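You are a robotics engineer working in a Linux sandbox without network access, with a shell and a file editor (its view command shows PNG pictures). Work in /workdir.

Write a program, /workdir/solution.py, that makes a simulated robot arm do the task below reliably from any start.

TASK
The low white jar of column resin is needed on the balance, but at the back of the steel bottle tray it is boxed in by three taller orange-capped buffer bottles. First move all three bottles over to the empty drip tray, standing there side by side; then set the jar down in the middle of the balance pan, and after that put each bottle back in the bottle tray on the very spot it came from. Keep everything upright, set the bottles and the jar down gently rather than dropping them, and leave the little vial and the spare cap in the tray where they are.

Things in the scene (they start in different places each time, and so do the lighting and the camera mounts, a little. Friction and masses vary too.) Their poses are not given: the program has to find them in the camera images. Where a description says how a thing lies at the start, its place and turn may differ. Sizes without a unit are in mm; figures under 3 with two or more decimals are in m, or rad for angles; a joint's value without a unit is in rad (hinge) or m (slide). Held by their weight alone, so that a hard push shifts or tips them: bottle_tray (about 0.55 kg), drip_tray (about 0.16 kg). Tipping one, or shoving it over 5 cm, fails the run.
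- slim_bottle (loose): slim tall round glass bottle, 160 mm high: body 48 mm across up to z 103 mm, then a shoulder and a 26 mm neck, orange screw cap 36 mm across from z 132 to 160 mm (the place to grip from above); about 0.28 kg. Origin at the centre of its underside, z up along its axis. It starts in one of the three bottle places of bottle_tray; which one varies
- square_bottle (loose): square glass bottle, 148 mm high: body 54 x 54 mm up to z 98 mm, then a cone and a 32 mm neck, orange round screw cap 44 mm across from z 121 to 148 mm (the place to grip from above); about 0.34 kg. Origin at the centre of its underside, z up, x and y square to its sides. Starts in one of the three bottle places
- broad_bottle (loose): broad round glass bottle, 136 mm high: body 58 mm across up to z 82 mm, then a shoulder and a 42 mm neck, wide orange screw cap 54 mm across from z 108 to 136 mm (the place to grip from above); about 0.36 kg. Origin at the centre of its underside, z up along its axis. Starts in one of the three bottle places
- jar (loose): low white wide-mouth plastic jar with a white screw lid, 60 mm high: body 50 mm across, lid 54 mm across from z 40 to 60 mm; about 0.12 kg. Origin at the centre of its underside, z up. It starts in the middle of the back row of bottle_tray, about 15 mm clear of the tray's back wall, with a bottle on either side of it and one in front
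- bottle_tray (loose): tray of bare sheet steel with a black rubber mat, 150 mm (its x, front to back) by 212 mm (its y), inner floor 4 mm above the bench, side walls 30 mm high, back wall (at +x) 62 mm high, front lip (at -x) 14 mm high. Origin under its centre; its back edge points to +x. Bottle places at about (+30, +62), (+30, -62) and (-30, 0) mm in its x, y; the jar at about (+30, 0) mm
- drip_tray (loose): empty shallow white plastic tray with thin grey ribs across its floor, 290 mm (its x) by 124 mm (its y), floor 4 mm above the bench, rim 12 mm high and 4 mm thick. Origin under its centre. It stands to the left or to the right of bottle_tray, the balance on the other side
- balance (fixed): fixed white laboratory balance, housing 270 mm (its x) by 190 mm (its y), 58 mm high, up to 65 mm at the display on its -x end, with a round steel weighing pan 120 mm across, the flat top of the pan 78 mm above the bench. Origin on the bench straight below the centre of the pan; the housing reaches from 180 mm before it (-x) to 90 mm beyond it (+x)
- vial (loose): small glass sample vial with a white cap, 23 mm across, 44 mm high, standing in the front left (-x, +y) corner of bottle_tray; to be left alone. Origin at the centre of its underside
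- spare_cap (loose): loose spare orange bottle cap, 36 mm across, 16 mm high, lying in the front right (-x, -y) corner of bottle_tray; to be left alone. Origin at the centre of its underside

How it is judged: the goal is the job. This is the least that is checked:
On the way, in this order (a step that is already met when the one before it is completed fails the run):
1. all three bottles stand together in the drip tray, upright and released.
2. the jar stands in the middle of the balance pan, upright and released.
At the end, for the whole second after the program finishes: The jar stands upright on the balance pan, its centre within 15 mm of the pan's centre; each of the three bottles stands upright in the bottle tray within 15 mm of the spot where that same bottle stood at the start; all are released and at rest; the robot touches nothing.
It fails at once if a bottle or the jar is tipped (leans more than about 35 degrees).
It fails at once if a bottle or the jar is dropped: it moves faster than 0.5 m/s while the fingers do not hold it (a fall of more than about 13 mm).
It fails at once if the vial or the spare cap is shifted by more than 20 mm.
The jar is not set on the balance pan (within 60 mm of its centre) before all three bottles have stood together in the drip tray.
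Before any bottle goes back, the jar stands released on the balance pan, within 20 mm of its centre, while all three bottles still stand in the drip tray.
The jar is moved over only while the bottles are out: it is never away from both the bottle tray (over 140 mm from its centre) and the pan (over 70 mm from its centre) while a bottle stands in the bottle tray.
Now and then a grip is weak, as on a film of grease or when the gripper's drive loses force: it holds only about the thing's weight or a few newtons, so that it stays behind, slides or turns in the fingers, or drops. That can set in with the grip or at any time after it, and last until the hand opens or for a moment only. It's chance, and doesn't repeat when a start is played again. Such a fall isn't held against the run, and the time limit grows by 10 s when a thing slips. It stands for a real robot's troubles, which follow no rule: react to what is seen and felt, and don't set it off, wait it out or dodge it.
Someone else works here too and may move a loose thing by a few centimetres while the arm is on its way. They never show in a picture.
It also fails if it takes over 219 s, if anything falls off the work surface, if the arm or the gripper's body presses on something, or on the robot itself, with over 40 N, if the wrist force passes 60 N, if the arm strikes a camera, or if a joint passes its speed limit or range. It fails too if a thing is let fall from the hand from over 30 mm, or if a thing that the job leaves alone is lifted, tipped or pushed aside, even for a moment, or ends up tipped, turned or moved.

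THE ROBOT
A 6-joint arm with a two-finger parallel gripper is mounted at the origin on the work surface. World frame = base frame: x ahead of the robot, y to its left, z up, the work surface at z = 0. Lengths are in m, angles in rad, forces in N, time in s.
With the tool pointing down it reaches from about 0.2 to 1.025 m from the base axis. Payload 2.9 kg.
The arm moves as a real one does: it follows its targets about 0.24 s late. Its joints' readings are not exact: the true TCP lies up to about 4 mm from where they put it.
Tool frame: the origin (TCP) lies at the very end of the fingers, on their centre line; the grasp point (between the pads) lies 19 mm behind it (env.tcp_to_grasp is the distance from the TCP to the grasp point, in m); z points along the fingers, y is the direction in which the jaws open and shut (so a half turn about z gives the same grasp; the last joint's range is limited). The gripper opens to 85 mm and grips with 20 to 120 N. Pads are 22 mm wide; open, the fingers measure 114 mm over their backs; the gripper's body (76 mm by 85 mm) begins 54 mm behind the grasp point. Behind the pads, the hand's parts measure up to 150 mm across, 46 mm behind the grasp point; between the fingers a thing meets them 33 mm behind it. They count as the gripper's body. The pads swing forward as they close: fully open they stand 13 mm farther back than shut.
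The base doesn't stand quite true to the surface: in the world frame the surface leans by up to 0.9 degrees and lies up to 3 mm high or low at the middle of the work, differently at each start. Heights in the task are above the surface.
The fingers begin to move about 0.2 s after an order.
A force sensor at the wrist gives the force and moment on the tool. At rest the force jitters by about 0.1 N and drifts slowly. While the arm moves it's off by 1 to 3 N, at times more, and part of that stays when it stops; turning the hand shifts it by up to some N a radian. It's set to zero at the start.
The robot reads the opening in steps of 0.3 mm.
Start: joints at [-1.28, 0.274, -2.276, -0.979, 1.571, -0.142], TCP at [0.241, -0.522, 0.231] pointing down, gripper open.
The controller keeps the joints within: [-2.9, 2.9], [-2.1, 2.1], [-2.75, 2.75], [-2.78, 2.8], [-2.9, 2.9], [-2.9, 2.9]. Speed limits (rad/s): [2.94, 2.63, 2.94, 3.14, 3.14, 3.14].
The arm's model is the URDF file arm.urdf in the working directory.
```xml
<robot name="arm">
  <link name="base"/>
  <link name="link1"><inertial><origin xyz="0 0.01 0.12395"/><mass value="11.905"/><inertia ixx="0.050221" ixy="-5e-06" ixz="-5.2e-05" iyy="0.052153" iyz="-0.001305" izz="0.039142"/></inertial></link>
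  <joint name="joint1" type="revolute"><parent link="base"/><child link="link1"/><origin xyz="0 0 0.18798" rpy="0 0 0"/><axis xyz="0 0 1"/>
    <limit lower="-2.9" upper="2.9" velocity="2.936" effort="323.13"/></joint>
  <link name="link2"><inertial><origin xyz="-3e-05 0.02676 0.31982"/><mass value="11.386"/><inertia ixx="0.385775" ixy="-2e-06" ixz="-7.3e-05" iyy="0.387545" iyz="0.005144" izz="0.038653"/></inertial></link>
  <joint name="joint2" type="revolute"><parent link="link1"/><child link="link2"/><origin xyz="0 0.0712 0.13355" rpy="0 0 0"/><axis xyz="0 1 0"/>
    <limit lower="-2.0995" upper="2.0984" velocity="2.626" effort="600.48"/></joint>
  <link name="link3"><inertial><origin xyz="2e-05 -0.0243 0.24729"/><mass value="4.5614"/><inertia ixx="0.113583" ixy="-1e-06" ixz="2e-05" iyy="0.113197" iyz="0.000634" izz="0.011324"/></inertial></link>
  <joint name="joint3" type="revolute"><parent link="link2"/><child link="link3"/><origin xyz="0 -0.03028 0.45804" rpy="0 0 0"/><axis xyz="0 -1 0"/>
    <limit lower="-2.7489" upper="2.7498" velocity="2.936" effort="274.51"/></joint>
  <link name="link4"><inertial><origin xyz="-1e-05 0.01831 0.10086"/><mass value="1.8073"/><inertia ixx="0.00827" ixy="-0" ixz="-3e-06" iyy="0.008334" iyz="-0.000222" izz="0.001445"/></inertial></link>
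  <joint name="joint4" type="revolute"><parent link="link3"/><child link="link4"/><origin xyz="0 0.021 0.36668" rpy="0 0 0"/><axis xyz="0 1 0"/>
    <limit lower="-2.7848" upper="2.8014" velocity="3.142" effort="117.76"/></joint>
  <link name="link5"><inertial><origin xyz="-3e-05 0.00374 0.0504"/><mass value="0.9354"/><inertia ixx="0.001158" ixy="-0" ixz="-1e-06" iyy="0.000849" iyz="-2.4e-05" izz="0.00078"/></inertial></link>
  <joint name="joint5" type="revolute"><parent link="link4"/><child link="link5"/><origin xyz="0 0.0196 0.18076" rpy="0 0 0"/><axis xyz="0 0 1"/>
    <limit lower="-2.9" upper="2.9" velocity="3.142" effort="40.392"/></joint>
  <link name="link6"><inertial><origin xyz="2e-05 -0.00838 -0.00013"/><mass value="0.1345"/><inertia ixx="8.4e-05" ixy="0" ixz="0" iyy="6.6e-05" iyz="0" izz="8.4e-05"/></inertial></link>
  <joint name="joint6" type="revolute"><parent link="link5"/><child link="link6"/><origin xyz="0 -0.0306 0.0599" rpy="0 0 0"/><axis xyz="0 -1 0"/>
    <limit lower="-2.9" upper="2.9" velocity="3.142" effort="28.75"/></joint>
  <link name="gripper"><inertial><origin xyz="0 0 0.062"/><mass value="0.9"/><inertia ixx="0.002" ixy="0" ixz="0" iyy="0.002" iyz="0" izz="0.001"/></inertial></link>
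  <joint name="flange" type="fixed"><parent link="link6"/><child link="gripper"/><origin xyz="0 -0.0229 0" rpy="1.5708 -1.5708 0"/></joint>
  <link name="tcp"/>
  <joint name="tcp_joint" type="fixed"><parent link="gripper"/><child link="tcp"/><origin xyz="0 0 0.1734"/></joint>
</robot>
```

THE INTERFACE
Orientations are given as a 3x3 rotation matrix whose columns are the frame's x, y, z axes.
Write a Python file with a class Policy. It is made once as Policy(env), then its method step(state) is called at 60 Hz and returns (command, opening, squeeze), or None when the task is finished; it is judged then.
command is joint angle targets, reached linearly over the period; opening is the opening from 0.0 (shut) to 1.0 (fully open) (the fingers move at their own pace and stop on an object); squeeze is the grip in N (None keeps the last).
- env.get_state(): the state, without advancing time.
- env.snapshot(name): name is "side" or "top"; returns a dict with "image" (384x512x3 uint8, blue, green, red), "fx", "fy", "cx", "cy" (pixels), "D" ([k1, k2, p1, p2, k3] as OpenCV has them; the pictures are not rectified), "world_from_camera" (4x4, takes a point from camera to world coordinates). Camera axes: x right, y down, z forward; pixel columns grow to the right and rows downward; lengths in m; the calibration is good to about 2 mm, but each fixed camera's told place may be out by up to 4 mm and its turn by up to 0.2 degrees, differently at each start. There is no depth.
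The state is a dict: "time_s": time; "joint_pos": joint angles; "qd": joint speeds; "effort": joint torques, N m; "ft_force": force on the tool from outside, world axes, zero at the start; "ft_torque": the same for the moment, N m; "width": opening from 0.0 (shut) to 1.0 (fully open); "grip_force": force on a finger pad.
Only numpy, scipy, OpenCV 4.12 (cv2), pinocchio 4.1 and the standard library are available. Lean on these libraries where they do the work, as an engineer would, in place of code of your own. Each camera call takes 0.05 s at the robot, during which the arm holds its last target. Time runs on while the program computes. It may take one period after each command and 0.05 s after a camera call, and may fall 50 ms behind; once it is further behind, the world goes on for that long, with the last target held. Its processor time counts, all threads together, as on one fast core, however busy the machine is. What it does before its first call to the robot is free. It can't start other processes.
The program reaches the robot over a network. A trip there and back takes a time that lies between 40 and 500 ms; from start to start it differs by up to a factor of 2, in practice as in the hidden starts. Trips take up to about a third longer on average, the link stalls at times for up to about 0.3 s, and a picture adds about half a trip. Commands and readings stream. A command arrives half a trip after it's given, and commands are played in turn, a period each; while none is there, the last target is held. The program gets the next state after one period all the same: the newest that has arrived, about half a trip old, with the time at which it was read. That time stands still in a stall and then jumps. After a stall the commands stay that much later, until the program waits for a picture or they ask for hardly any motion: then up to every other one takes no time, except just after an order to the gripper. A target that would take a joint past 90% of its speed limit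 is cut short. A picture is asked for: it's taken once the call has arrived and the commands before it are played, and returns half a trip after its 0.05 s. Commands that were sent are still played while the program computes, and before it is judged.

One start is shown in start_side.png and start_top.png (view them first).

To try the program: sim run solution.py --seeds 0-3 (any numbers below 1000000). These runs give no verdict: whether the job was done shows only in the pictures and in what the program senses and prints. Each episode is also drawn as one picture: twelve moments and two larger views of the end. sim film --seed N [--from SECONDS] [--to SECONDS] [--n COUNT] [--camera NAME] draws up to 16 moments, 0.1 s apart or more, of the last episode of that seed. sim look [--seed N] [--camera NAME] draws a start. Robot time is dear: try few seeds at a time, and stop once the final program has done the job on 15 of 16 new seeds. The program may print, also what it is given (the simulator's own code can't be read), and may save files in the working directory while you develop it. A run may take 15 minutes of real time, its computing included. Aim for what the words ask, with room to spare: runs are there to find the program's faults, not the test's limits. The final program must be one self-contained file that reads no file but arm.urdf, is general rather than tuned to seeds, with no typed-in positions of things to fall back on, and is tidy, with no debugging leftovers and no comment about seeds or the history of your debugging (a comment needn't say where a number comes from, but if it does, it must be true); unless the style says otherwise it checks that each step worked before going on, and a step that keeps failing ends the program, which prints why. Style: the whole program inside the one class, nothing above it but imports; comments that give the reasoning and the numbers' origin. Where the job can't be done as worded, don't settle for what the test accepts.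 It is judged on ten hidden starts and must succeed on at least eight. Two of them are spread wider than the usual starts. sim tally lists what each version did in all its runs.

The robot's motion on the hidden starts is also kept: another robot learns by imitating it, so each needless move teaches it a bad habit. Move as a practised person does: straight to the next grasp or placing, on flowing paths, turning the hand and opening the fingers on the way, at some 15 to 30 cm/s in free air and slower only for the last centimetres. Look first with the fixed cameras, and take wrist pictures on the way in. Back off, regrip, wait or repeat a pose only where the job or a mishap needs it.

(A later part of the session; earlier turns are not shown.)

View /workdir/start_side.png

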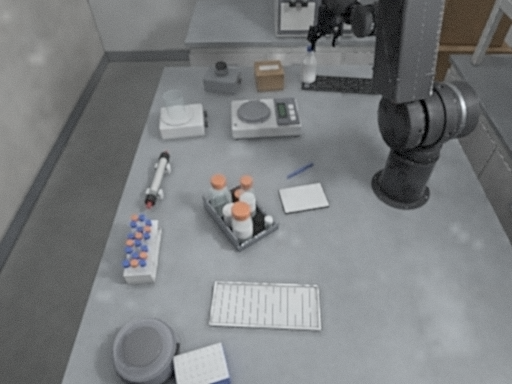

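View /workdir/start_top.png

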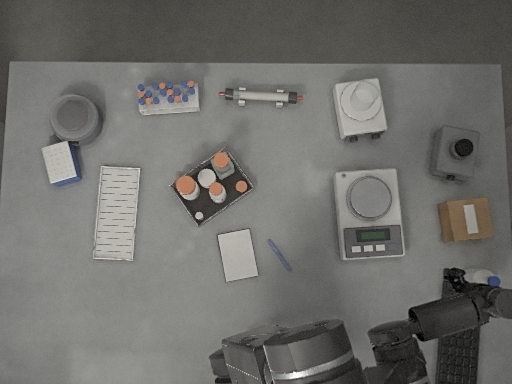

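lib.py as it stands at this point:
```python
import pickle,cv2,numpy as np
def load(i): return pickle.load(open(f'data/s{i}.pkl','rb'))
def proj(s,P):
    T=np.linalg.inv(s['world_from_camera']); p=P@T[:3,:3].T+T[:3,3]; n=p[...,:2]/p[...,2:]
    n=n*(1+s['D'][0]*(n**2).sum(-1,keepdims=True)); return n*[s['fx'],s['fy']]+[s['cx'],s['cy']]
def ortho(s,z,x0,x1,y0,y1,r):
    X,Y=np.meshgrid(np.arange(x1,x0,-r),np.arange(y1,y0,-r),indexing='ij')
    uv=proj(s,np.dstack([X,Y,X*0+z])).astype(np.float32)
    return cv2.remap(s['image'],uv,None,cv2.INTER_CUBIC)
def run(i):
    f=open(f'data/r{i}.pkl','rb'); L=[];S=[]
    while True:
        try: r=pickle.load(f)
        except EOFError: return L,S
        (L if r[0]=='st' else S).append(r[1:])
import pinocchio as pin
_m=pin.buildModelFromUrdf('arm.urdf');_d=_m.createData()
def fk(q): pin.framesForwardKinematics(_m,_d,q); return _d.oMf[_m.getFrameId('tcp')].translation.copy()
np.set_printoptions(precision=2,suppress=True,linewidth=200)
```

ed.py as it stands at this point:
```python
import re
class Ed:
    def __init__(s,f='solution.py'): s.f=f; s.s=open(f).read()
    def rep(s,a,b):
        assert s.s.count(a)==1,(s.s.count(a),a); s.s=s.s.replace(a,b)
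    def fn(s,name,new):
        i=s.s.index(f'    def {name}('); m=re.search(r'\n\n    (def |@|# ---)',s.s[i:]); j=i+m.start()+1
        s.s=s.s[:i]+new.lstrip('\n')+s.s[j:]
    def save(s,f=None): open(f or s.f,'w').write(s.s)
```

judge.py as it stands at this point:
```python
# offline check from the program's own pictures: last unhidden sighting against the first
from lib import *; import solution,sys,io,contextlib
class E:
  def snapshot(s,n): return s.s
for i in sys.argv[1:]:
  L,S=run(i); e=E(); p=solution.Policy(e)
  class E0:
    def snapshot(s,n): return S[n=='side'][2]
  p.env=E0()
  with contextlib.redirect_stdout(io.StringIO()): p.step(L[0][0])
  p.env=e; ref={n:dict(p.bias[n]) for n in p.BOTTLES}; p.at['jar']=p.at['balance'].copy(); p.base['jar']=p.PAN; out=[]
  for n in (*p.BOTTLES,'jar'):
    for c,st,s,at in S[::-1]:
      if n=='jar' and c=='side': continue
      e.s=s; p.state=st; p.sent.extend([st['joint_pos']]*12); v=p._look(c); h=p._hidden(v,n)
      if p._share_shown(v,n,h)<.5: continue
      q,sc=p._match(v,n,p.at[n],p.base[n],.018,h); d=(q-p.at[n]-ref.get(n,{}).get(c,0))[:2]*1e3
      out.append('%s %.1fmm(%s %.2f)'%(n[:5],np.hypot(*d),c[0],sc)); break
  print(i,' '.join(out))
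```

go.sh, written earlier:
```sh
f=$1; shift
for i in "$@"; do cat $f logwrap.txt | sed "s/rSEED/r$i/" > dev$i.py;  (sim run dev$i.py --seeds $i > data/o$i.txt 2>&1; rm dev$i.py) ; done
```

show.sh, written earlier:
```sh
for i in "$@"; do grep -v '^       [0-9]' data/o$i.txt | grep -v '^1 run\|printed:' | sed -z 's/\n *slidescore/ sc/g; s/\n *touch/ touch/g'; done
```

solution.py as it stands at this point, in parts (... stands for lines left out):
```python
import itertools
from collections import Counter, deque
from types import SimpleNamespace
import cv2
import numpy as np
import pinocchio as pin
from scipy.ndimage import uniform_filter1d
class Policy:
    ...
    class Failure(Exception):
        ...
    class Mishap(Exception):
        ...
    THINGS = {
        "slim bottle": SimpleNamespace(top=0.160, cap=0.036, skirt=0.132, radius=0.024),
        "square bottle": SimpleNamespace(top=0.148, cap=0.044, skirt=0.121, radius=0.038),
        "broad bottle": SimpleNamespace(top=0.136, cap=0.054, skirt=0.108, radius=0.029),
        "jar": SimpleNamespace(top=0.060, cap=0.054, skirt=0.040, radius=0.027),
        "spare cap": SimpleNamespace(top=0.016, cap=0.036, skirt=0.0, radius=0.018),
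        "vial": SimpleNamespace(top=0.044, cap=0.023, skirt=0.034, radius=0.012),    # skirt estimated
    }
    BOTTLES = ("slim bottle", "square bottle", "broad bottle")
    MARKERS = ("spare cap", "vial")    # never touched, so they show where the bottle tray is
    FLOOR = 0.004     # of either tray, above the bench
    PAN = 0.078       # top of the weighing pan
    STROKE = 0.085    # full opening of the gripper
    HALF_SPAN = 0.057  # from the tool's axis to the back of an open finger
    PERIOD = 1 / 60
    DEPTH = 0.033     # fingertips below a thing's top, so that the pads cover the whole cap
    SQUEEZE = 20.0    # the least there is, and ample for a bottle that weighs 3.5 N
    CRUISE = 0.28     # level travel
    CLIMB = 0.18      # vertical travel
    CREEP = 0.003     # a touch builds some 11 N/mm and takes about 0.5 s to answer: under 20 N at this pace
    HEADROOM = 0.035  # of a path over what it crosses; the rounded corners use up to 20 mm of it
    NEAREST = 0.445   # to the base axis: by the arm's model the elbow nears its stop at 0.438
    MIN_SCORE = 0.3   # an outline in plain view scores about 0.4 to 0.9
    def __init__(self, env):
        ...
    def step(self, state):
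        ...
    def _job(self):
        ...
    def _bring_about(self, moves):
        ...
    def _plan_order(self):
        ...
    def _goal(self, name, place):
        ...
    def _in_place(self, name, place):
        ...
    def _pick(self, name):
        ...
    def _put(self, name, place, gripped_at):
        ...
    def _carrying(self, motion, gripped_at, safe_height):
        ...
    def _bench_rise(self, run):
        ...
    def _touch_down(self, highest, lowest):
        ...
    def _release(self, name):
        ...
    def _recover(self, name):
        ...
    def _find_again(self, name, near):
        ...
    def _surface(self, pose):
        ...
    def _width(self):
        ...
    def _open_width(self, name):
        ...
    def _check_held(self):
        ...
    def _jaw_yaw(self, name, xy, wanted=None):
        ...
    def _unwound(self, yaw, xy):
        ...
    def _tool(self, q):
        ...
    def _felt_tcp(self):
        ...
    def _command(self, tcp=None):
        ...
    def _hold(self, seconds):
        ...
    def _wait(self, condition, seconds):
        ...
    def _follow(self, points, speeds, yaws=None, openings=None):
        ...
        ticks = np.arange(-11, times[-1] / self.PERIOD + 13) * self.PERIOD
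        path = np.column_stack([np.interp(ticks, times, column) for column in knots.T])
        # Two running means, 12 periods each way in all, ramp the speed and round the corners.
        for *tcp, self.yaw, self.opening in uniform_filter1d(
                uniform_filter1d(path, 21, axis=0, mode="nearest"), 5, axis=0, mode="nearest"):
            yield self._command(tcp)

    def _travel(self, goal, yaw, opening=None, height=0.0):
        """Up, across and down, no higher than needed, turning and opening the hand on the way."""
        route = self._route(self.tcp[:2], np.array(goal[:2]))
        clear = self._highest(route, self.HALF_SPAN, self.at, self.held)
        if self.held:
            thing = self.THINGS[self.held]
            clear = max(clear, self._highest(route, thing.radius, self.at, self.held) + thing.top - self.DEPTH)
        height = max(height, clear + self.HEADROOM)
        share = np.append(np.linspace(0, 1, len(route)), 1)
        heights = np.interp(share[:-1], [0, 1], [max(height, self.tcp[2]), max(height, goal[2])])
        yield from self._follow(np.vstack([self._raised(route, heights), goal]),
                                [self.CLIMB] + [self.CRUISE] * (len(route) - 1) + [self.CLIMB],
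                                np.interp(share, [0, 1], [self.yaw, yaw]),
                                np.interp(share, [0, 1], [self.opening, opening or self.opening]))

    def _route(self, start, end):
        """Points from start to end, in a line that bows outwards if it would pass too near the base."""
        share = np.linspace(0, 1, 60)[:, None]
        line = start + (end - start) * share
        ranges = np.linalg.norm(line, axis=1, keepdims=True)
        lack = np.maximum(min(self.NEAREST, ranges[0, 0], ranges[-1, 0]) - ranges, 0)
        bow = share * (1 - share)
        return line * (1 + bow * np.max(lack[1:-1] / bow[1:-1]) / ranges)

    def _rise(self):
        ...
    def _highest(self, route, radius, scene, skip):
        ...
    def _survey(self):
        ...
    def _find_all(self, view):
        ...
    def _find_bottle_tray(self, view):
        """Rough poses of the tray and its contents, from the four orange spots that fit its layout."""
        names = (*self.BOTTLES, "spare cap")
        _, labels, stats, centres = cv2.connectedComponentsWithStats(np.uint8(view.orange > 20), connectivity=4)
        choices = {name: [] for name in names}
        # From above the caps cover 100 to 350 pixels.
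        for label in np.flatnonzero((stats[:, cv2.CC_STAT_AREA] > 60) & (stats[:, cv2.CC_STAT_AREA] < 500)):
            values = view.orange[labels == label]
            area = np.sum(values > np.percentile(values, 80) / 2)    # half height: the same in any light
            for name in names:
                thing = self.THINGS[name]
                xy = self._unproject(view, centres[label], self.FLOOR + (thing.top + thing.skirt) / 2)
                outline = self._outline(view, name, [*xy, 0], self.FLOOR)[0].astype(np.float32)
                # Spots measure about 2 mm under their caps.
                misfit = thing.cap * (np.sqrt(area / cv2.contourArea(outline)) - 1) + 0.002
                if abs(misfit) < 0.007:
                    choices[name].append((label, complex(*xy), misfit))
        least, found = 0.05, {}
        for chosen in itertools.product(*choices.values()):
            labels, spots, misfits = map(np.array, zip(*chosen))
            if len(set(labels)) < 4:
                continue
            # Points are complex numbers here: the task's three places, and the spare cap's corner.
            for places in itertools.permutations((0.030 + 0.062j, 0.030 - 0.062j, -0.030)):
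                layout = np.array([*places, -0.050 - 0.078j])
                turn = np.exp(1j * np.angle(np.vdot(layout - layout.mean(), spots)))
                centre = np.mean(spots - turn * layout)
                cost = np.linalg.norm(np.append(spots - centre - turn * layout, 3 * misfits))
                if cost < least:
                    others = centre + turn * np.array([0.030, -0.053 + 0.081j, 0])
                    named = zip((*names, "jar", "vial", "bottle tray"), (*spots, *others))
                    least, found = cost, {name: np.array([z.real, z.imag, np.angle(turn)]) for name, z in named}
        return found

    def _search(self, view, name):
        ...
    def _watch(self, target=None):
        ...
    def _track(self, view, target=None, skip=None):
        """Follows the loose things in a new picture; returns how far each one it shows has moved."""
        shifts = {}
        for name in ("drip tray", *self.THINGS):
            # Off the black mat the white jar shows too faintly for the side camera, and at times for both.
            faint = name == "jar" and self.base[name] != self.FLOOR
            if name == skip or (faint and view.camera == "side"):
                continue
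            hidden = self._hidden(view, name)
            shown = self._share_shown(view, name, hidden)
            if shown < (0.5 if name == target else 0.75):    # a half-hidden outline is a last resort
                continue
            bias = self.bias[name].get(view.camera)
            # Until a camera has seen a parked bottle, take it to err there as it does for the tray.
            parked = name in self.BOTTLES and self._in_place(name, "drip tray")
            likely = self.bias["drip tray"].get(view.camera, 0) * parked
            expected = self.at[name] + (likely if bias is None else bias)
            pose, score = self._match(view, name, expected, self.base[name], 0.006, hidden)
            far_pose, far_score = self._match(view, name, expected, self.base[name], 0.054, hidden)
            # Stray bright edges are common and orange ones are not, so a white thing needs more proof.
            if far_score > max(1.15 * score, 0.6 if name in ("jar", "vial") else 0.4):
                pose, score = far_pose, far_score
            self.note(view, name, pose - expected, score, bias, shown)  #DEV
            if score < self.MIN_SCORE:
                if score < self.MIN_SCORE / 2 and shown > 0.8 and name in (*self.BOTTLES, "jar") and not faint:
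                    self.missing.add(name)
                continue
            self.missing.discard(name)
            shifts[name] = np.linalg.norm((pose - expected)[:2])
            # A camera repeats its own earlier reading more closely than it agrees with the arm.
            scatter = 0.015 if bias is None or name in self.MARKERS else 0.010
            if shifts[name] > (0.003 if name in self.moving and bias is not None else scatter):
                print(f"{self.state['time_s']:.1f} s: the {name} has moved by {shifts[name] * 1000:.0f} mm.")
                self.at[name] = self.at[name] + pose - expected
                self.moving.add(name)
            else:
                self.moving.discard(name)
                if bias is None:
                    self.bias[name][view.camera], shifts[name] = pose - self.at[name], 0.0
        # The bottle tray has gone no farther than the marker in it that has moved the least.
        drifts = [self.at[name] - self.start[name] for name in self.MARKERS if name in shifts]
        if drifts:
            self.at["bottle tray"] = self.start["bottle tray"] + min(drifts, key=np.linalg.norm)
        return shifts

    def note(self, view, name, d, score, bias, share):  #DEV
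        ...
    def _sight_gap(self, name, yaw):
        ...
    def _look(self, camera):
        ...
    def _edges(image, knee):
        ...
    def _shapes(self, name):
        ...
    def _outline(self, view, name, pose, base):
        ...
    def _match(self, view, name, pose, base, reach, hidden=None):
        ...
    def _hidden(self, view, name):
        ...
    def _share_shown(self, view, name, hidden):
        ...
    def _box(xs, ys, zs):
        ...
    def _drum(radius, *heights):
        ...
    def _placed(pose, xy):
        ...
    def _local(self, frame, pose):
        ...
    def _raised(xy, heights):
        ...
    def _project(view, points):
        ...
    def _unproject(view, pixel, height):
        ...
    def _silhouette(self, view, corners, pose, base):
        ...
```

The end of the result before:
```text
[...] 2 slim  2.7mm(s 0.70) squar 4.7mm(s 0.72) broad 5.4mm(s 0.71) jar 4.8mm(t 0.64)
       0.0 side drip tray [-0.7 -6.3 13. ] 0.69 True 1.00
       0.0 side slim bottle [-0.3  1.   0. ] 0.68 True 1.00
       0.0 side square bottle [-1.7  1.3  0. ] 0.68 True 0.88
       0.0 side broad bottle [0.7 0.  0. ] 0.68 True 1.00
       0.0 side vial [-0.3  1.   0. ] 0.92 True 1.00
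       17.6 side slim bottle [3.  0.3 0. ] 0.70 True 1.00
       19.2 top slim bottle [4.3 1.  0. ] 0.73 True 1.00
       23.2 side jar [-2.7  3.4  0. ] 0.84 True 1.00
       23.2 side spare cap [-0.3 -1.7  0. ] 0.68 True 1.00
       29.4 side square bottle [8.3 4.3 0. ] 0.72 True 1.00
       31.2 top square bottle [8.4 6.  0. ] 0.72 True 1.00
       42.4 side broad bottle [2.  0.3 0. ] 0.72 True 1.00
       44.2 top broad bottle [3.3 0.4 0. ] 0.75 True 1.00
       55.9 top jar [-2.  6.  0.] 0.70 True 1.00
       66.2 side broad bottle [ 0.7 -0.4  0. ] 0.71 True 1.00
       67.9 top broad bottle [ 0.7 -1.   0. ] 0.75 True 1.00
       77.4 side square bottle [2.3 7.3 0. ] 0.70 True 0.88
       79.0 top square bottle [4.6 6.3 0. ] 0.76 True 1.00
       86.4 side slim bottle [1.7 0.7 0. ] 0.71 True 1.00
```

```bash
cd /workdir; python3 -c "
from lib import *
L,S=run(2)
for l in [l for l in L if 16.9<l[0]['time_s']<19.5][::4]: print('%.2f'%l[0]['time_s'],l[0]['ft_force'],l[0]['ft_torque'],'%.1f %.2f'%(l[0]['width']*85,l[0]['grip_force']),fk(l[0]['joint_pos'])*1e3,l[0]['qd'][5].round(2))
for i in (9,2):
  L,S=run(i); P=np.array([l[2] for l in L]); v=np.linalg.norm(np.diff(P,axis=0),axis=1)*60; print(len(S),v.max())
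"; sed -n 1,330p solution.py
```

```text
17.04 [-1.09 -0.03  1.22] [0.08 0.23 0.01] 45.5 0.59 [605.84 -49.13 132.01] -0.0
17.10 [-0.62  0.03  0.49] [0.04 0.1  0.  ] 36.7 0.38 [605.85 -49.14 131.97] -0.0
17.18 [-1.58 -0.19  4.55] [0.05 0.25 0.  ] 35.3 19.76 [605.96 -49.18 131.95] -0.0
17.19 [-1.51 -0.14  5.02] [ 0.06  0.26 -0.  ] 35.3 19.79 [606.   -49.19 131.98] -0.0
17.31 [-1.88  0.1   7.8 ] [0.09 0.39 0.01] 35.3 20.15 [606.08 -49.15 131.93] -0.0
17.38 [-1.96  0.14  7.81] [0.08 0.39 0.01] 35.3 20.18 [606.05 -49.18 131.91] 0.0
17.39 [-1.94  0.09  7.74] [0.09 0.38 0.  ] 35.3 20.18 [606.08 -49.21 131.95] -0.0
17.49 [-1.93  0.05  7.59] [0.1  0.38 0.  ] 35.3 20.18 [606.06 -49.19 131.87] 0.0
17.54 [-1.9   0.06  7.59] [0.11 0.38 0.  ] 35.3 20.18 [606.06 -49.21 131.92] 0.0
17.60 [-1.88  0.05  7.62] [0.09 0.39 0.01] 35.3 20.18 [606.06 -49.18 131.9 ] 0.0
17.71 [-1.85 -0.06  7.56] [0.09 0.38 0.  ] 35.3 20.18 [606.07 -49.22 131.93] -0.0
17.77 [-1.44 -0.41 16.22] [-0.02  0.09  0.  ] 35.3 19.62 [605.84 -49.15 131.79] -0.0
17.86 [-0.89  0.47 -3.82] [0.05 0.05 0.  ] 35.3 20.69 [603.32 -48.6  132.09] -0.0
17.91 [-0.69 -0.94 -4.46] [ 0.01 -0.   -0.  ] 35.3 20.58 [601.55 -48.21 134.42] 0.0
17.95 [-0.27 -0.21 -4.41] [ 0.01 -0.03  0.02] 35.3 20.57 [600.37 -47.96 138.21] 0.0
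18.01 [-1.33 -1.   -3.41] [0.02 0.02 0.  ] 35.3 20.59 [599.4  -47.71 145.68] 0.0
18.07 [-0.41  0.27 -2.33] [ 0.   -0.04  0.  ] 35.3 20.60 [599.76 -47.84 156.08] 0.0
18.18 [ 1.5  -1.53 -3.36] [ 0.   -0.05  0.  ] 35.3 20.60 [600.74 -48.02 172.51] -0.0
18.24 [ 1.54  0.02 -3.42] [ 0.01 -0.06  0.01] 35.3 20.60 [600.73 -48.04 181.26] -0.0
18.32 [ 2.13  0.83 -2.47] [ 0.11 -0.09  0.  ] 35.3 20.62 [600.03 -48.33 192.6 ] -0.35
18.38 [ 0.73 -0.2  -3.99] [0.15 0.03 0.  ] 35.3 20.64 [598.01 -51.24 201.79] -0.54
18.45 [ 1.37  2.57 -2.75] [ 0.11 -0.1   0.  ] 35.3 20.62 [596.11 -57.82 210.9 ] -0.8
18.52 [ 2.78  3.07 -4.86] [ 0.09 -0.16  0.01] 35.3 20.64 [592.45 -67.57 218.17] -1.05
18.55 [ 1.17  2.07 -4.37] [ 0.07 -0.14 -0.  ] 35.3 20.64 [589.15 -73.22 220.37] -1.16
18.62 [-0.4  -0.42 -2.55] [ 0.05 -0.09 -0.  ] 35.3 20.65 [580.22 -85.82 222.36] -1.32
18.66 [ 0.17 -0.83 -2.25] [ 0.03 -0.05  0.  ] 35.3 20.65 [573.48 -94.2  222.32] -1.38
18.78 [ 1.76  1.91 -3.27] [ 0.05  0.01 -0.  ] 35.3 20.63 [ 552.19 -120.83  220.82] -1.51
18.82 [ 0.88  1.32 -3.2 ] [ 0.02 -0.03  0.01] 35.3 20.63 [ 546.97 -128.36  220.91] -1.53
18.91 [ 2.14  0.11 -4.54] [ 0.01 -0.02  0.  ] 35.3 20.63 [ 532.65 -149.25  221.27] -1.56
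18.97 [ 0.47  0.92 -4.64] [ 0.   -0.03  0.01] 35.3 20.64 [ 523.42 -162.51  221.37] -1.58
18.97 [ 0.47  0.92 -4.64] [ 0.   -0.03  0.01] 35.3 20.64 [ 523.42 -162.51  221.37] -1.58
18.97 [ 0.47  0.92 -4.64] [ 0.   -0.03  0.01] 35.3 20.64 [ 523.42 -162.51  221.37] -1.58
19.16 [-0.48  0.29 -2.1 ] [-0.01  0.   -0.  ] 35.3 20.64 [ 493.   -206.23  221.57] -1.56
19.25 [-0.92 -2.68 -2.59] [-0.12  0.05  0.  ] 35.3 20.68 [ 479.71 -225.65  221.09] -1.27
24 0.279994444281561
25 0.27999193795822264
import itertools
from collections import Counter, deque
from types import SimpleNamespace

import cv2
import numpy as np
import pinocchio as pin
from scipy.ndimage import uniform_filter1d


class Policy:
    """Parks three bottles in the drip tray, sets the jar on the balance and puts the bottles back.

    The job is one generator that yields a command per period. Things are found by fitting their
    known outlines to the pictures, and are set down by touch. A pose is (x, y, yaw); the hand
    always points down, and its yaw is the direction in which the jaws open. Units: m, rad, N, s.
    """

    class Failure(Exception):
        """The job cannot go on."""

    class Mishap(Exception):
        """One attempt at moving a thing went wrong."""

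    # From the task. top: height; cap, skirt: diameter and lower edge of the cap or lid;
    # radius: of the footprint (half the diagonal for the square bottle).
    THINGS = {
        "slim bottle": SimpleNamespace(top=0.160, cap=0.036, skirt=0.132, radius=0.024),
        "square bottle": SimpleNamespace(top=0.148, cap=0.044, skirt=0.121, radius=0.038),
        "broad bottle": SimpleNamespace(top=0.136, cap=0.054, skirt=0.108, radius=0.029),
        "jar": SimpleNamespace(top=0.060, cap=0.054, skirt=0.040, radius=0.027),
        "spare cap": SimpleNamespace(top=0.016, cap=0.036, skirt=0.0, radius=0.018),
        "vial": SimpleNamespace(top=0.044, cap=0.023, skirt=0.034, radius=0.012),    # skirt estimated
    }
    BOTTLES = ("slim bottle", "square bottle", "broad bottle")
    MARKERS = ("spare cap", "vial")    # never touched, so they show where the bottle tray is
    FLOOR = 0.004     # of either tray, above the bench
    PAN = 0.078       # top of the weighing pan
    STROKE = 0.085    # full opening of the gripper
    HALF_SPAN = 0.057  # from the tool's axis to the back of an open finger
    PERIOD = 1 / 60

    DEPTH = 0.033     # fingertips below a thing's top, so that the pads cover the whole cap
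    SQUEEZE = 20.0    # the least there is, and ample for a bottle that weighs 3.5 N
    CRUISE = 0.28     # level travel
    CLIMB = 0.18      # vertical travel
    CREEP = 0.003     # a touch builds some 11 N/mm and takes about 0.5 s to answer: under 20 N at this pace
    HEADROOM = 0.035  # of a path over what it crosses; the rounded corners use up to 20 mm of it
    NEAREST = 0.445   # to the base axis: by the arm's model the elbow nears its stop at 0.438
    MIN_SCORE = 0.3   # an outline in plain view scores about 0.4 to 0.9

    def __init__(self, env):
        cv2.setNumThreads(1)
        self.env = env
        self.model = pin.buildModelFromUrdf("arm.urdf")
        self.data = self.model.createData()
        self.frame = self.model.getFrameId("tcp")
        self.shapes = {name: self._shapes(name) for name in (*self.THINGS, "balance", "drip tray")}
        self.at = {}                                      # best known pose of each thing
        self.base = dict.fromkeys(self.shapes, 0.0)       # height of what it stands on
        self.base.update(dict.fromkeys(self.THINGS, self.FLOOR))
        self.mount_error = {"top": np.zeros(2), "side": np.zeros(2)}
        self.bias = {name: {} for name in self.shapes}    # per camera: seen pose less known pose
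        self.start = {}                                   # each thing's pose at the start
        self.slot = dict(zip(self.BOTTLES, range(3)))     # each bottle's slot in the drip tray, 0 to 2
        self.last_grip = {}                               # the hand's yaw when it let each thing go
        self.moving, self.missing = set(), set()          # when last in view: had moved, was not there
        self.levels = []                                  # (run in x, run in y, rise) felt along the bench
        self.held = None
        self.forces = deque(maxlen=30)                    # the last half second's vertical wrist forces
        self.sent = deque(maxlen=12)                      # in a picture the arm is some 0.2 s behind
        self.state = self.q = self.tcp = self.yaw = self.side_eye = None
        self.opening = self.STROKE
        self.script = self._job()

    def step(self, state):
        if self.state is None or state["time_s"] > self.state["time_s"]:
            self.forces.append(state["ft_force"][2])
        self.state = state
        try:
            return next(self.script, None)
        except self.Failure as failure:
            print(f"Stopped: {failure}.")
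            return None

    # ------------------------------------------------------------------ the job

    def _job(self):
        self.q = np.array(self.state["joint_pos"])
        self.sent.append(self.q)
        tool = self._tool(self.q)
        self.tcp, self.yaw = tool.translation.copy(), np.arctan2(tool.rotation[1, 1], tool.rotation[0, 1])
        self._survey()
        order = self._plan_order()
        parked, weighed = [(name, "drip tray") for name in order], [("jar", "balance")]
        # Going back in reverse order, each bottle meets the same neighbours as on its way out.
        returned = [(name, "bottle tray") for name in reversed(order)]
        yield from self._bring_about(parked + weighed)
        for _ in range(3):
            yield from self._bring_about(weighed + returned)
            yield from self._rise()
            self._watch(order[0])
            if not self.missing and all(self._in_place(*move) for move in weighed + returned):
                print("Done: the jar is on the balance and the bottles are back.")
                return
        raise self.Failure("the things do not stay in their places")

    def _bring_about(self, moves):
        """Makes the first of the moves that is still owed, until none is."""
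        attempts = Counter()
        while True:
            for name in sorted(self.missing):
                yield from self._find_again(name, self.at[name][:2])
            owed = [move for move in moves if not self._in_place(*move)]
            if not owed:
                return
            name, place = owed[0]
            attempts[name] += 1
            if attempts[name] > 4:
                raise self.Failure(f"the {name} did not reach the {place} in four attempts")
            try:
                gripped_at = yield from self._pick(name)
                yield from self._put(name, place, gripped_at)
            except self.Mishap as mishap:
                print(f"{self.state['time_s']:.1f} s: {mishap}.")
                yield from self._recover(name)

    def _plan_order(self):
        """Chooses the order and the drip tray slots for short paths that spare lifting one bottle over another."""
        best = (np.inf,)
        for order, slots in itertools.product(itertools.permutations(self.BOTTLES), itertools.permutations(range(3))):
            self.slot = dict(zip(order, slots))
            # The middle slot is best filled first: it has the most room if the tray is not quite where seen.
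            scene, cost = dict(self.at), 0.0 if slots[0] == 1 else 0.2
            for name in order:
                start, goal = scene[name][:2], self._goal(name, "drip tray")
                height = self._highest(self._route(start, goal), self.THINGS[name].radius, scene, name)
                cost += np.linalg.norm(goal - start) + 4 * height
                scene[name] = goal
            best = min(best, (cost, order, slots))
        self.slot = dict(zip(*best[1:]))
        return best[1]

    def _goal(self, name, place):
        """Where in the world a thing is to stand, wherever its place now is."""
        if place == "balance":
            return self.at[place][:2]
        if place == "bottle tray":
            return (self.start[name] + self.at[place] - self.start[place])[:2]
        # Slots 88 mm apart leave at least 15 mm to the rim and 20 mm between the bottles.
        slots = self._placed(self.at[place], [[-0.088, 0], [0, 0], [0.088, 0]])
        ranges = np.linalg.norm(slots, axis=1)
        # If the nearest is too near for the arm, the row gives way outwards, its far end the least.
        push = max(self.NEAREST - ranges.min(), 0) * (1 - 4.5 * (ranges - ranges.min()))
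        return (slots * (1 + push / ranges)[:, None])[self.slot[name]]

    def _in_place(self, name, place):
        if place == "drip tray":
            # Anywhere on its floor will do (141 by 58 mm from the middle, less the slimmest bottle's
            # radius), as long as the other slots are left free.
            others = np.array([self._goal(other, place) for other in self.BOTTLES if other != name])
            return (np.all(np.abs(self._local(self.at[place], self.at[name])) < [0.117, 0.034])
                    and np.linalg.norm(others - self.at[name][:2], axis=1).min() > 0.068)
        return np.linalg.norm(self.at[name][:2] - self._goal(name, place)) < 0.010

    def _pick(self, name):
        """Grips a thing by its cap and returns where the joints then put the TCP."""
        thing = self.THINGS[name]
        top = self.base[name] + thing.top
        # Taken as it was left, a thing sits in the fingers as before, and that error cancels out.
        yaw = self._jaw_yaw(name, self.at[name], self.last_grip.get(name))
        yield from self._travel([*self.at[name][:2], top + self._sight_gap(name, yaw)], yaw, self._open_width(name))
        self._watch(name)
        if name in self.missing:
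            raise self.Mishap(f"the {name} is not under the hand")
        xy = self.at[name][:2]
        if np.linalg.norm(xy - self.tcp[:2]) > 0.004:
            yaw = self._jaw_yaw(name, xy, yaw)
            yield from self._follow([[*xy, self.tcp[2]]], [self.CLIMB], [yaw])
        yield from self._follow([[*xy, top], [*xy, top - self.DEPTH]], [self.CLIMB, self.CLIMB / 2])
        self.opening = 0.0
        yield from self._hold(0.15)
        self._track(self._look("top"), skip=name)    # costs no time: the fingers are closing meanwhile
        closed = yield from self._wait(lambda: self._width() < thing.cap + 0.003, 1.5)
        firm = yield from self._wait(lambda: self.state["grip_force"] > self.SQUEEZE / 2, 0.5)
        if not (closed and firm) or self._width() < thing.cap - 0.006:
            raise self.Mishap(f"the fingers got no firm grip on the {name}")
        self.held = name
        yield from self._hold(0.1)
        return self._felt_tcp()

    def _put(self, name, place, gripped_at):
        """Carries the held thing to its place, sets it down and lets go."""
        base = self.PAN if place == "balance" else self.FLOOR
        goal = self._goal(name, place)
        rise, doubt = self._bench_rise(goal - gripped_at[:2])
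        level = gripped_at[2] + base - self.base[name]    # TCP height at touchdown on a level bench
        turn_in_hand = self.at[name][2] - self.yaw
        # A bottle goes back turned as it stood: the square one has little room for its corners.
        yaw = self._jaw_yaw(name, goal, self.start[name][2] - turn_in_hand if place == "bottle tray" else None)
        # A tray may be moved meanwhile, so look at it as late as may be: from just above its rim or side.
        gap = 0.032 if place == "bottle tray" else 0.012
        carry = self._travel([*goal, level + rise + doubt + gap], yaw)
        steady = yield from self._carrying(carry, gripped_at, level + rise + doubt + self.DEPTH)
        if place != "balance":
            self._watch(place)
            goal = self._goal(name, place)
        if np.linalg.norm(goal - self.tcp[:2]) > 0.002:
            yield from self._follow([[*goal, self.tcp[2]]], [self.CLIMB])
        if not steady:
            print(f"{self.state['time_s']:.1f} s: the grip wavered, so the {name} may hang low.")
            doubt += self.DEPTH - 0.005
        elif self.base[name] not in (self.FLOOR, self.PAN):
            doubt += 0.004    # picked up after a fall, from ground that is less well known
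        touched_at = yield from self._touch_down(level + rise + doubt, level - 0.025)
        print("   touch", name, "err %.1f doubt %.1f" % ((touched_at[2] - level - rise) * 1e3, doubt * 1e3))  #DEV
        if steady and abs(touched_at[2] - level - rise) < doubt + 0.002:
            self.levels.append([*(goal - gripped_at[:2]), touched_at[2] - level])
        self.at[name], self.base[name] = np.append(goal, self.yaw + turn_in_hand), base
        self.bias[name], self.last_grip[name] = {}, self.yaw
        # Easing back to the height of the touch takes the load off before the fingers open.
        for z in np.linspace(self.tcp[2], touched_at[2], 5):
            yield self._command([*self.tcp[:2], z])
        yield from self._release(name)

    def _carrying(self, motion, gripped_at, safe_height):
        """Plays a motion while minding the grip; returns whether that stayed steady.

        If not, the thing may have slid down to the fingertips, so the descent ends at the safe height.
        """
        grips, steady, height = [], True, self.tcp[2]
        for command in motion:
            yield command
            self._check_held()
            if np.linalg.norm(self._felt_tcp() - gripped_at) > 0.006:
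                grips.append(self.state["grip_force"])
                steady = np.ptp(grips) < 0.12    # with the thing in the air, a sound grip keeps within 0.1 N
            if not steady and self.tcp[2] < min(safe_height, height - 1e-4):
                break
            height = self.tcp[2]
        print("   ptp %.2f" % np.ptp(grips))  #DEV
        return steady

    def _bench_rise(self, run):
        """Expected rise of the bench over a run (x, y), and how far that may be out.

        A Bayesian fit of the slope to the touches so far: a prior of 0.008 (half the 0.9 degrees
        the bench may lean), and 0.6 mm allowed on each touch for the arm's own errors.
        """
        levels = np.reshape(self.levels, (-1, 3)) / 0.0006
        spread = np.linalg.inv(np.eye(2) / 0.008 ** 2 + levels[:, :2].T @ levels[:, :2])
        return run @ spread @ levels[:, :2].T @ levels[:, 2], 0.001 + 1.7 * np.sqrt(run @ spread @ run)

    def _touch_down(self, highest, lowest):
        """Lowers the held thing until it is felt to land, between two TCP heights; returns the TCP then."""
        speed = 0.0
        self.forces.clear()
        while self.tcp[2] > lowest:
            speed = min(speed + 0.5 * self.PERIOD, self.CREEP + 4 * max(self.tcp[2] - highest, 0))
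            yield self._command(self.tcp - [0, 0, speed * self.PERIOD])
            self._check_held()
            forces, felt = list(self.forces), self._felt_tcp()
            # The sensor is off by up to 3 N in motion, but quiet once the arm creeps.
            threshold = 1.5 if felt[2] < highest + 0.001 else 4.5
            if len(forces) > 12 and min(forces[-2:]) - np.median(forces[:-8]) > threshold:
                return felt
        raise self.Mishap(f"the {self.held} was not felt to land")

    def _release(self, name):
        self.held, self.opening = None, self._open_width(name)
        if not (yield from self._wait(lambda: self._width() > self.THINGS[name].cap + 0.004, 3.0)):
            raise self.Failure("the fingers do not open")

    def _recover(self, name):
        """Lets go, and sees whether the thing has stayed where it was or has to be looked for."""
        lost_at = self._felt_tcp()[:2]
        yield from self._release(name)
        yield from self._rise()
        if self._track(self._look("side"), name).get(name, np.inf) > 0.010:
            yield from self._find_again(name, lost_at)

    def _find_again(self, name, near):
        """Swings the arm out of the way and searches round a point and round the thing's last place."""
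        # Off to the right the arm is behind the thing for the side camera; 0.3 m up it clears the clutter.
        aside = self._placed([0, 0, -0.7], near)
        yield from self._travel([*aside, 0.3], self._unwound(self.yaw, aside), height=0.3)
        top, side = self._look("top"), self._look("side")
        self._track(top, skip=name)
        hidden_top, hidden_side = self._hidden(top, name), self._hidden(side, name)
        found = []
        for base, centre in itertools.product((self.FLOOR, 0.058, self.PAN), (near, self.at[name][:2])):
            pose, top_score = self._match(top, name, [*centre, self.at[name][2]], base, 0.12, hidden_top)
            # A bottle stands if both cameras put its cap at one spot; the jar, if its lid shows clearly round.
            upright = top_score > 0.5 if name == "jar" else \
                self._match(side, name, pose, base, 0.009, hidden_side)[1] > self.MIN_SCORE
            if upright and abs(self._surface(pose) - base) < 0.01:
                found.append((top_score, self._surface(pose), *pose))
        score, surface, *pose = max(found, default=(0.0, 0.0))
        print("   refound", score, surface, pose)  #DEV
        if score < self.MIN_SCORE:
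            raise self.Failure(f"the {name} is nowhere to be seen standing upright")
        self.at[name], self.base[name], self.bias[name] = np.array(pose), surface, {"top": np.zeros(3)}
        self.last_grip.pop(name, None)
        self.missing.discard(name)

    def _surface(self, pose):
        """Height of whatever a thing stands on at a pose."""
        x, y = self._local(self.at["balance"], pose)
        if -0.180 < x < 0.090 and abs(y) < 0.095:
            return self.PAN if np.hypot(x, y) < 0.060 else 0.058
        for tray, half_size in (("bottle tray", (0.075, 0.106)), ("drip tray", (0.145, 0.062))):
            if np.all(np.abs(self._local(self.at[tray], pose)) < half_size):
                return self.FLOOR
        return 0.0

    # ------------------------------------------------------------------ the hand

    def _width(self):
        return self.state["width"] * self.STROKE

    def _open_width(self, name):
        """15 mm to spare on either side covers the cameras' and the arm's errors together."""
        return self.THINGS[name].cap + 0.030

    def _check_held(self):
        if self._width() < self.THINGS[self.held].cap - 0.008:
            raise self.Mishap(f"the {self.held} slipped out of the fingers")

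    def _jaw_yaw(self, name, xy, wanted=None):
        """The jaw direction, within a quarter turn of the present one, that best suits a thing at xy."""
```

```bash
cd /workdir; cat > tm.py <<'E'
from lib import *; import itertools,sys
for i in sys.argv[1:]:
  L,S=run(i); lift=[];noise=[];grip=[];put=[];pk=[]
  key=lambda k:'c' if '_carrying' in L[k][3] else 't' if '_touch' in L[k][3] else ''
  for k,g in itertools.groupby(range(len(L)),key):
    g=list(g); G=[L[j] for j in g]; P=np.array([fk(l[0]['joint_pos']) for l in G]); u=P[0,:2]/np.linalg.norm(P[0,:2])
    if k=='c':
      n=np.argmax(P[:,2]-P[0,2]>.04); lift.append(((P[:max(n,1),:2]-P[0,:2])@u).min()*1e3); grip.append((P[0,:2]-G[0][2][:2])@u*1e3)
    if k=='t':
      _,ix=np.unique([l[0]['time_s'] for l in G],return_index=True); F=np.array([G[j][0]['ft_force'][2] for j in ix])
      noise.append(max([min(F[j-2:j])-np.median(F[max(0,j-30):j-8]) for j in range(13,len(F)-6)],default=0)); put.append((P[-1,:2]-G[-1][2][:2])@u*1e3)
      pk.append(max(l[0]['ft_force'][2] for l in L[g[-1]:g[-1]+60]))
  f=lambda a:np.round(a,1)
  print(i,'lift',f(lift),'grip',f(grip),'put',f(put),'\n    noise',f(noise),'peak',f(pk))
E
python3 tm.py 2 9 1 17 19 15
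```

```text
2 lift [-6.6 -6.7 -6.1 -1.  -5.5 -7.9 -6.5] grip [0.4 0.5 0.5 0.5 0.5 0.5 0.5] put [ 0.2  0.1  0.   0.1  0.  -0.   0. ] 
    noise [1.1 1.8 0.7 0.6 1.3 1.1 1.3] peak [15.7 19.  12.8 20.  12.5 12.9 13.3]
9 lift [-6.3 -6.7 -5.8 -1.  -5.7 -6.6 -6.8] grip [0.4 0.5 0.5 0.5 0.5 0.8 0.4] put [0.  0.1 0.  0.1 0.1 0.  0. ] 
    noise [0.8 0.4 0.4 0.4 0.7 1.5 1.1] peak [20.7 13.9 18.1 13.8 16.2 18.5 13.4]
1 lift [-6.9 -6.8 -6.2 -1.2 -7.4 -7.1 -8.4] grip [0.7 0.5 0.5 0.5 0.8 0.6 0.7] put [0.1 0.1 0.1 1.  0.1 0.  0.1] 
    noise [0.5 0.7 0.6 0.9 0.5 1.7 0.8] peak [20.3 13.2 14.3 17.  11.  11.9 15.1]
17 lift [-8.4 -6.9 -7.9 -0.9 -6.8 -6.3 -8. ] grip [1.  0.8 1.  0.5 0.8 0.5 0.8] put [ 0.  -0.   0.   0.2  0.1  0.   0. ] 
    noise [1.1 1.  0.7 0.9 0.8 0.7 0.6] peak [19.6 15.  16.3 18.7 24.7 21.9 23.7]
19 lift [-6.1 -7.  -6.8 -0.8 -8.1 -7.1 -6. ] grip [0.5 0.7 0.5 0.4 0.8 0.8 0.5] put [ 0.   0.1  0.  -0.3  0.1  0.   0.1] 
    noise [0.8 1.  1.  1.9 0.8 0.9 1.8] peak [19.2 18.3 21.3 21.1 14.  18.6 16.7]
15 lift [-6.3 -7.4 -6.7 -1.  -5.9 -6.7 -5.9] grip [0.5 0.6 0.7 0.5 0.6 0.5 0.4] put [0.1 0.  0.  0.1 0.  0.  0. ] 
    noise [1.  0.7 0.7 2.1 1.2 0.4 1. ] peak [13.4 13.9 17.6 16.6 15.9 15.8 14.2]
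```

```bash
cd /workdir; python3 -c "
from lib import *
L,S=run(9)
ks=[k for k in range(1,len(L)) if '_carrying' in L[k][3] and '_carrying' not in L[k-1][3]]
for k in (ks[0],ks[3]):
  c0=L[k][1][0]; print('cmd'); 
  for j in range(k,k+36,3): print(j-k,(L[j][1][0]-c0)[1:4]*1e3,round((L[j][2][2]-L[k][2][2])*1e3,1))
  u=fk(c0)[:2]/np.linalg.norm(fk(c0)[:2])
  for j in range(k+22,k+70,3): q=L[j][0]['joint_pos']; d=fk(q)-fk(c0); print('  %.2f'%(L[j][0]['time_s']-L[k][0]['time_s']),(q-c0)[1:4]*1e3,'r %.1f z %.1f'%(d[:2]@u*1e3,d[2]*1e3))
"
```

```text
cmd
0 [0. 0. 0.] 0.0
3 [-1.2   0.13  1.33] 0.5
6 [-4.99  0.57  5.56] 2.3
9 [-11.6    1.38  12.97] 5.3
12 [-20.99   2.63  23.62] 9.5
15 [-33.11   4.45  37.56] 15.1
18 [-47.89   6.97  54.86] 22.0
21 [-65.17  10.35  75.52] 30.1
24 [-83.83  14.55  98.37] 39.0
27 [-102.41   19.33  121.74] 48.0
30 [-120.67   24.63  145.3 ] 57.0
33 [-138.32   29.67  167.99] 65.7
  0.37 [-0.78  0.27 -0.79] r 0.5 z 0.8
  0.39 [-0.76  0.25 -0.74] r 0.4 z 0.8
  0.44 [-0.75  0.26 -0.76] r 0.5 z 0.8
  0.53 [-0.78  0.29 -0.75] r 0.5 z 0.8
  0.58 [-0.75  0.27 -0.78] r 0.5 z 0.8
  0.59 [-0.78  0.29 -0.77] r 0.5 z 0.8
  0.64 [-0.8   0.36 -0.47] r 0.5 z 0.8
  0.69 [-2.24  0.37  3.9 ] r -0.3 z 0.7
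  0.74 [-6.83  0.13 14.38] r -1.9 z 1.2
  0.79 [-15.22   0.18  28.99] r -3.6 z 3.4
  0.89 [-44.34   0.88  63.02] r -5.8 z 15.1
  0.91 [-50.2    1.53  69.18] r -5.8 z 17.8
  0.96 [-68.16   4.75  88.73] r -5.6 z 26.6
  1.01 [-86.3    9.26 109.46] r -5.0 z 35.7
  1.05 [-101.19   13.29  126.75] r -4.5 z 43.3
  1.10 [-118.41   17.57  146.43] r -4.3 z 52.0
cmd
0 [0. 0. 0.] 0.0
3 [-1.3  -0.23  1.07] 0.5
6 [-5.42 -0.95  4.47] 2.3
9 [-12.62  -2.15  10.47] 5.3
12 [-22.89  -3.77  19.12] 9.5
15 [-36.23  -5.69  30.54] 15.1
18 [-52.61  -7.77  44.84] 22.0
21 [-71.93  -9.83  62.1 ] 30.1
24 [-93.   -11.57  81.42] 39.0
27 [-114.22  -12.8   101.43] 48.0
30 [-135.31  -13.47  121.84] 57.0
33 [-156.26  -13.6   142.66] 66.0
  0.39 [-1.03  0.25 -0.6 ] r 0.6 z 0.9
  0.44 [-1.05  0.22 -0.57] r 0.6 z 0.9
  0.47 [-1.14  0.21 -0.52] r 0.6 z 1.0
  0.52 [-1.09  0.2  -0.58] r 0.6 z 0.9
  0.58 [-1.09  0.25 -0.6 ] r 0.6 z 1.0
  0.63 [-2.37  0.17  2.64] r 0.2 z 1.0
  0.67 [-6.23  0.08  9.99] r -0.4 z 1.8
  0.69 [-8.78  0.13 13.57] r -0.5 z 2.7
  0.74 [-19.55   0.1   25.1 ] r -0.0 z 7.1
  0.82 [-44.52  -1.04  45.35] r 1.6 z 18.7
  0.87 [-64.61  -2.96  60.84] r 2.3 z 27.8
  0.93 [-92.25  -5.42  83.63] r 2.8 z 40.1
  0.98 [-112.92   -6.58  102.22] r 3.1 z 49.1
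  1.02 [-129.92   -7.11  118.13] r 3.2 z 56.6
  1.07 [-149.48   -7.31  136.5 ] r 3.4 z 65.2
  1.12 [-164.99   -7.42  151.06] r 3.5 z 72.1
```

```bash
cd /workdir; python3 - <<'E'
from ed import Ed
e=Ed()
e.fn('_travel','''
    def _travel(self, goal, yaw, opening=None, height=0.0):
        """Up, across and down, no higher than needed, turning and opening the hand on the way."""
        start = self.tcp
        if self.held in self.BOTTLES:
            # The elbow lags as a bottle is lifted, which draws it some 6 mm towards the base: lean against that.
            start = self.tcp + np.append(0.005 * self.tcp[:2] / np.linalg.norm(self.tcp[:2]), 0.012)
        route = self._route(start[:2], np.array(goal[:2]))
        clear = self._highest(route, self.HALF_SPAN, self.at, self.held)
        if self.held:
            thing = self.THINGS[self.held]
            clear = max(clear, self._highest(route, thing.radius, self.at, self.held) + thing.top - self.DEPTH)
        height = max(height, clear + self.HEADROOM)
        heights = np.linspace(max(height, start[2]), max(height, goal[2]), len(route))
        share = [0, *np.linspace(0, 1, len(route)), 1]
        yield from self._follow(np.vstack([start, self._raised(route, heights), goal]),
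                                [self.CLIMB] * 2 + [self.CRUISE] * (len(route) - 1) + [self.CLIMB],
                                np.interp(share, [0, 1], [self.yaw, yaw]),
                                np.interp(share, [0, 1], [self.opening, opening or self.opening]))
''')
e.fn('_touch_down','''
    def _touch_down(self, highest, lowest):
        """Lowers the held thing until it is felt to land, between two TCP heights; returns the TCP then."""
        speed = 0.0
        self.forces.clear()
        while self.tcp[2] > lowest:
            yield self._command(self.tcp - [0, 0, speed * self.PERIOD])
            self._check_held()
            speed = min(speed + 0.5 * self.PERIOD, self.CREEP + 4 * max(self.tcp[2] - highest, 0))
            if len(self.forces) < 15:
                continue
            forces, felt = np.array(self.forces), self._felt_tcp()
            # The sensor is off by up to 3 N in motion, but quiet once the arm creeps.
            pushed = forces - np.median(forces[:-10]) > (1.5 if felt[2] < highest + 0.001 else 4.5)
            # Halt at the first sign, but believe it only if it lasts: a false touch would be a drop.
            if pushed[-6:].all():
                return felt
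            if pushed[-1]:
                speed = 0.0
        raise self.Mishap(f"the {self.held} was not felt to land")
''')
e.rep('''                steady = np.ptp(grips) < 0.12    # with the thing in the air, a sound grip keeps within 0.1 N
''','''                steady = np.ptp(grips) < ripple
''')
e.rep('''        grips, steady, height = [], True, self.tcp[2]
''','''        # With the thing in the air, a sound grip's force varies by up to 0.04 N on the jar, 0.13 N on a bottle.
        ripple = 0.08 if self.held == "jar" else 0.16
        grips, steady, height = [], True, self.tcp[2]
''')
i=e.s.index("    FLOOR = 0.004"); j=e.s.index("    def __init__")
e.s=e.s[:i]+'''    FLOOR = 0.004      # of either tray, above the bench
    PAN = 0.078        # top of the weighing pan
    HOUSING = 0.058    # top of the balance's housing
    STROKE = 0.085     # full opening of the gripper
    HALF_SPAN = 0.057  # from the tool's axis to the back of an open finger
    PERIOD = 1 / 60

    DEPTH = 0.033      # fingertips below a thing's top, so that the pads cover the whole cap
    SQUEEZE = 20.0     # the least there is, and ample for a bottle that weighs 3.5 N
    CRUISE = 0.28      # level travel
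    CLIMB = 0.18       # vertical travel
    CREEP = 0.003      # a touch builds some 11 N/mm and takes about 0.55 s to answer: about 18 N at this pace
    HEADROOM = 0.035   # of a path over what it crosses; the rounded corners take about half of it
    NEAREST = 0.445    # to the base axis: by the arm's model the elbow nears its stop at 0.438
    MIN_SCORE = 0.3    # an outline in plain view scores about 0.4 to 0.9

'''+e.s[j:]
e.rep("(self.FLOOR, 0.058, self.PAN)","(self.FLOOR, self.HOUSING, self.PAN)"); e.rep("else 0.058","else self.HOUSING")
e.rep('''        found = []
        for base, centre''','''        found = []
        # The bare bench is near enough the trays' floors in height to be searched with them.
        for base, centre''')
e.rep('''        if self._track(self._look("side"), name).get(name, np.inf) > 0.010:''','''        yield from self._hold(0.2)    # the arm is that late in uncovering the thing
        if self._track(self._look("side"), name).get(name, np.inf) > 0.010:''')
e.rep('''        if self.state is None or state["time_s"] > self.state["time_s"]:
''','''        if self.state is None or state["time_s"] > self.state["time_s"]:    # a stalled link repeats its reading
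''')
e.rep('''            # Stray bright edges are common and orange ones are not, so a white thing needs more proof.''','''            # Stray bright edges are common and orange ones are not, so a small white thing needs more proof.''')
e.rep('''the task's three places, and the spare cap's corner.''','''the task's places, and the two corners as measured in pictures.''')
e.save('dbg.py')
import re
s=''.join(l for l in e.s.splitlines(True) if '#DEV' not in l); s=re.sub(r'\n\n\n(    )',r'\n\n\1',s); open('solution.py','w').write(s)
E
bash go.sh solution.py 100 101; bash show.sh 100 101; python3 tm.py 100 101; python3 judge.py 100 101
```

```text
seed 100: ran (79.93 s, 0.68 s of it while the program computed)
  peaks (forces smoothed over 0.04 s; joint_speed as a share of its limit): {'wrist_N': 25.98, 'joint_speed': 0.21}
    Done: the jar is on the balance and the bottles are back.
seed 100 drawn, picture: /workdir/pics/film_51_100.png
seed 101: ran (78.29 s, 0.42 s of it while the program computed)
  peaks (forces smoothed over 0.04 s; joint_speed as a share of its limit): {'wrist_N': 26.74, 'joint_speed': 0.34}
    Done: the jar is on the balance and the bottles are back.
seed 101 drawn, picture: /workdir/pics/film_52_101.png
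100 lift [-4.6 -4.5 -4.7 -0.7 -5.4 -4.3 -4.7] grip [0.5 0.5 0.6 0.6 0.8 0.5 0.6] put [0.2 0.1 0.1 0.3 0.2 0.2 0.2] 
    noise [0.7 0.4 0.4 0.7 0.6 0.9 0.6] peak [14.1 17.2 20.2 22.6 18.1 16.9 18.9]
101 lift [-5.4 -5.  -5.1 -0.8 -4.4 -5.1 -4.4] grip [0.8 0.5 0.7 0.3 0.5 0.8 0.5] put [0.2 0.2 0.2 0.4 0.2 0.2 0.2] 
    noise [0.7 0.9 0.7 0.3 1.1 1.2 1. ] peak [23.  16.6 14.5 16.6 16.1 15.8 19.8]
100 slim  2.6mm(s 0.70) squar 5.1mm(t 0.74) broad 5.0mm(s 0.72) jar 5.1mm(t 0.65)
101 slim  1.7mm(s 0.62) squar 2.0mm(s 0.65) broad 0.3mm(s 0.68) jar 5.7mm(t 0.74)
```

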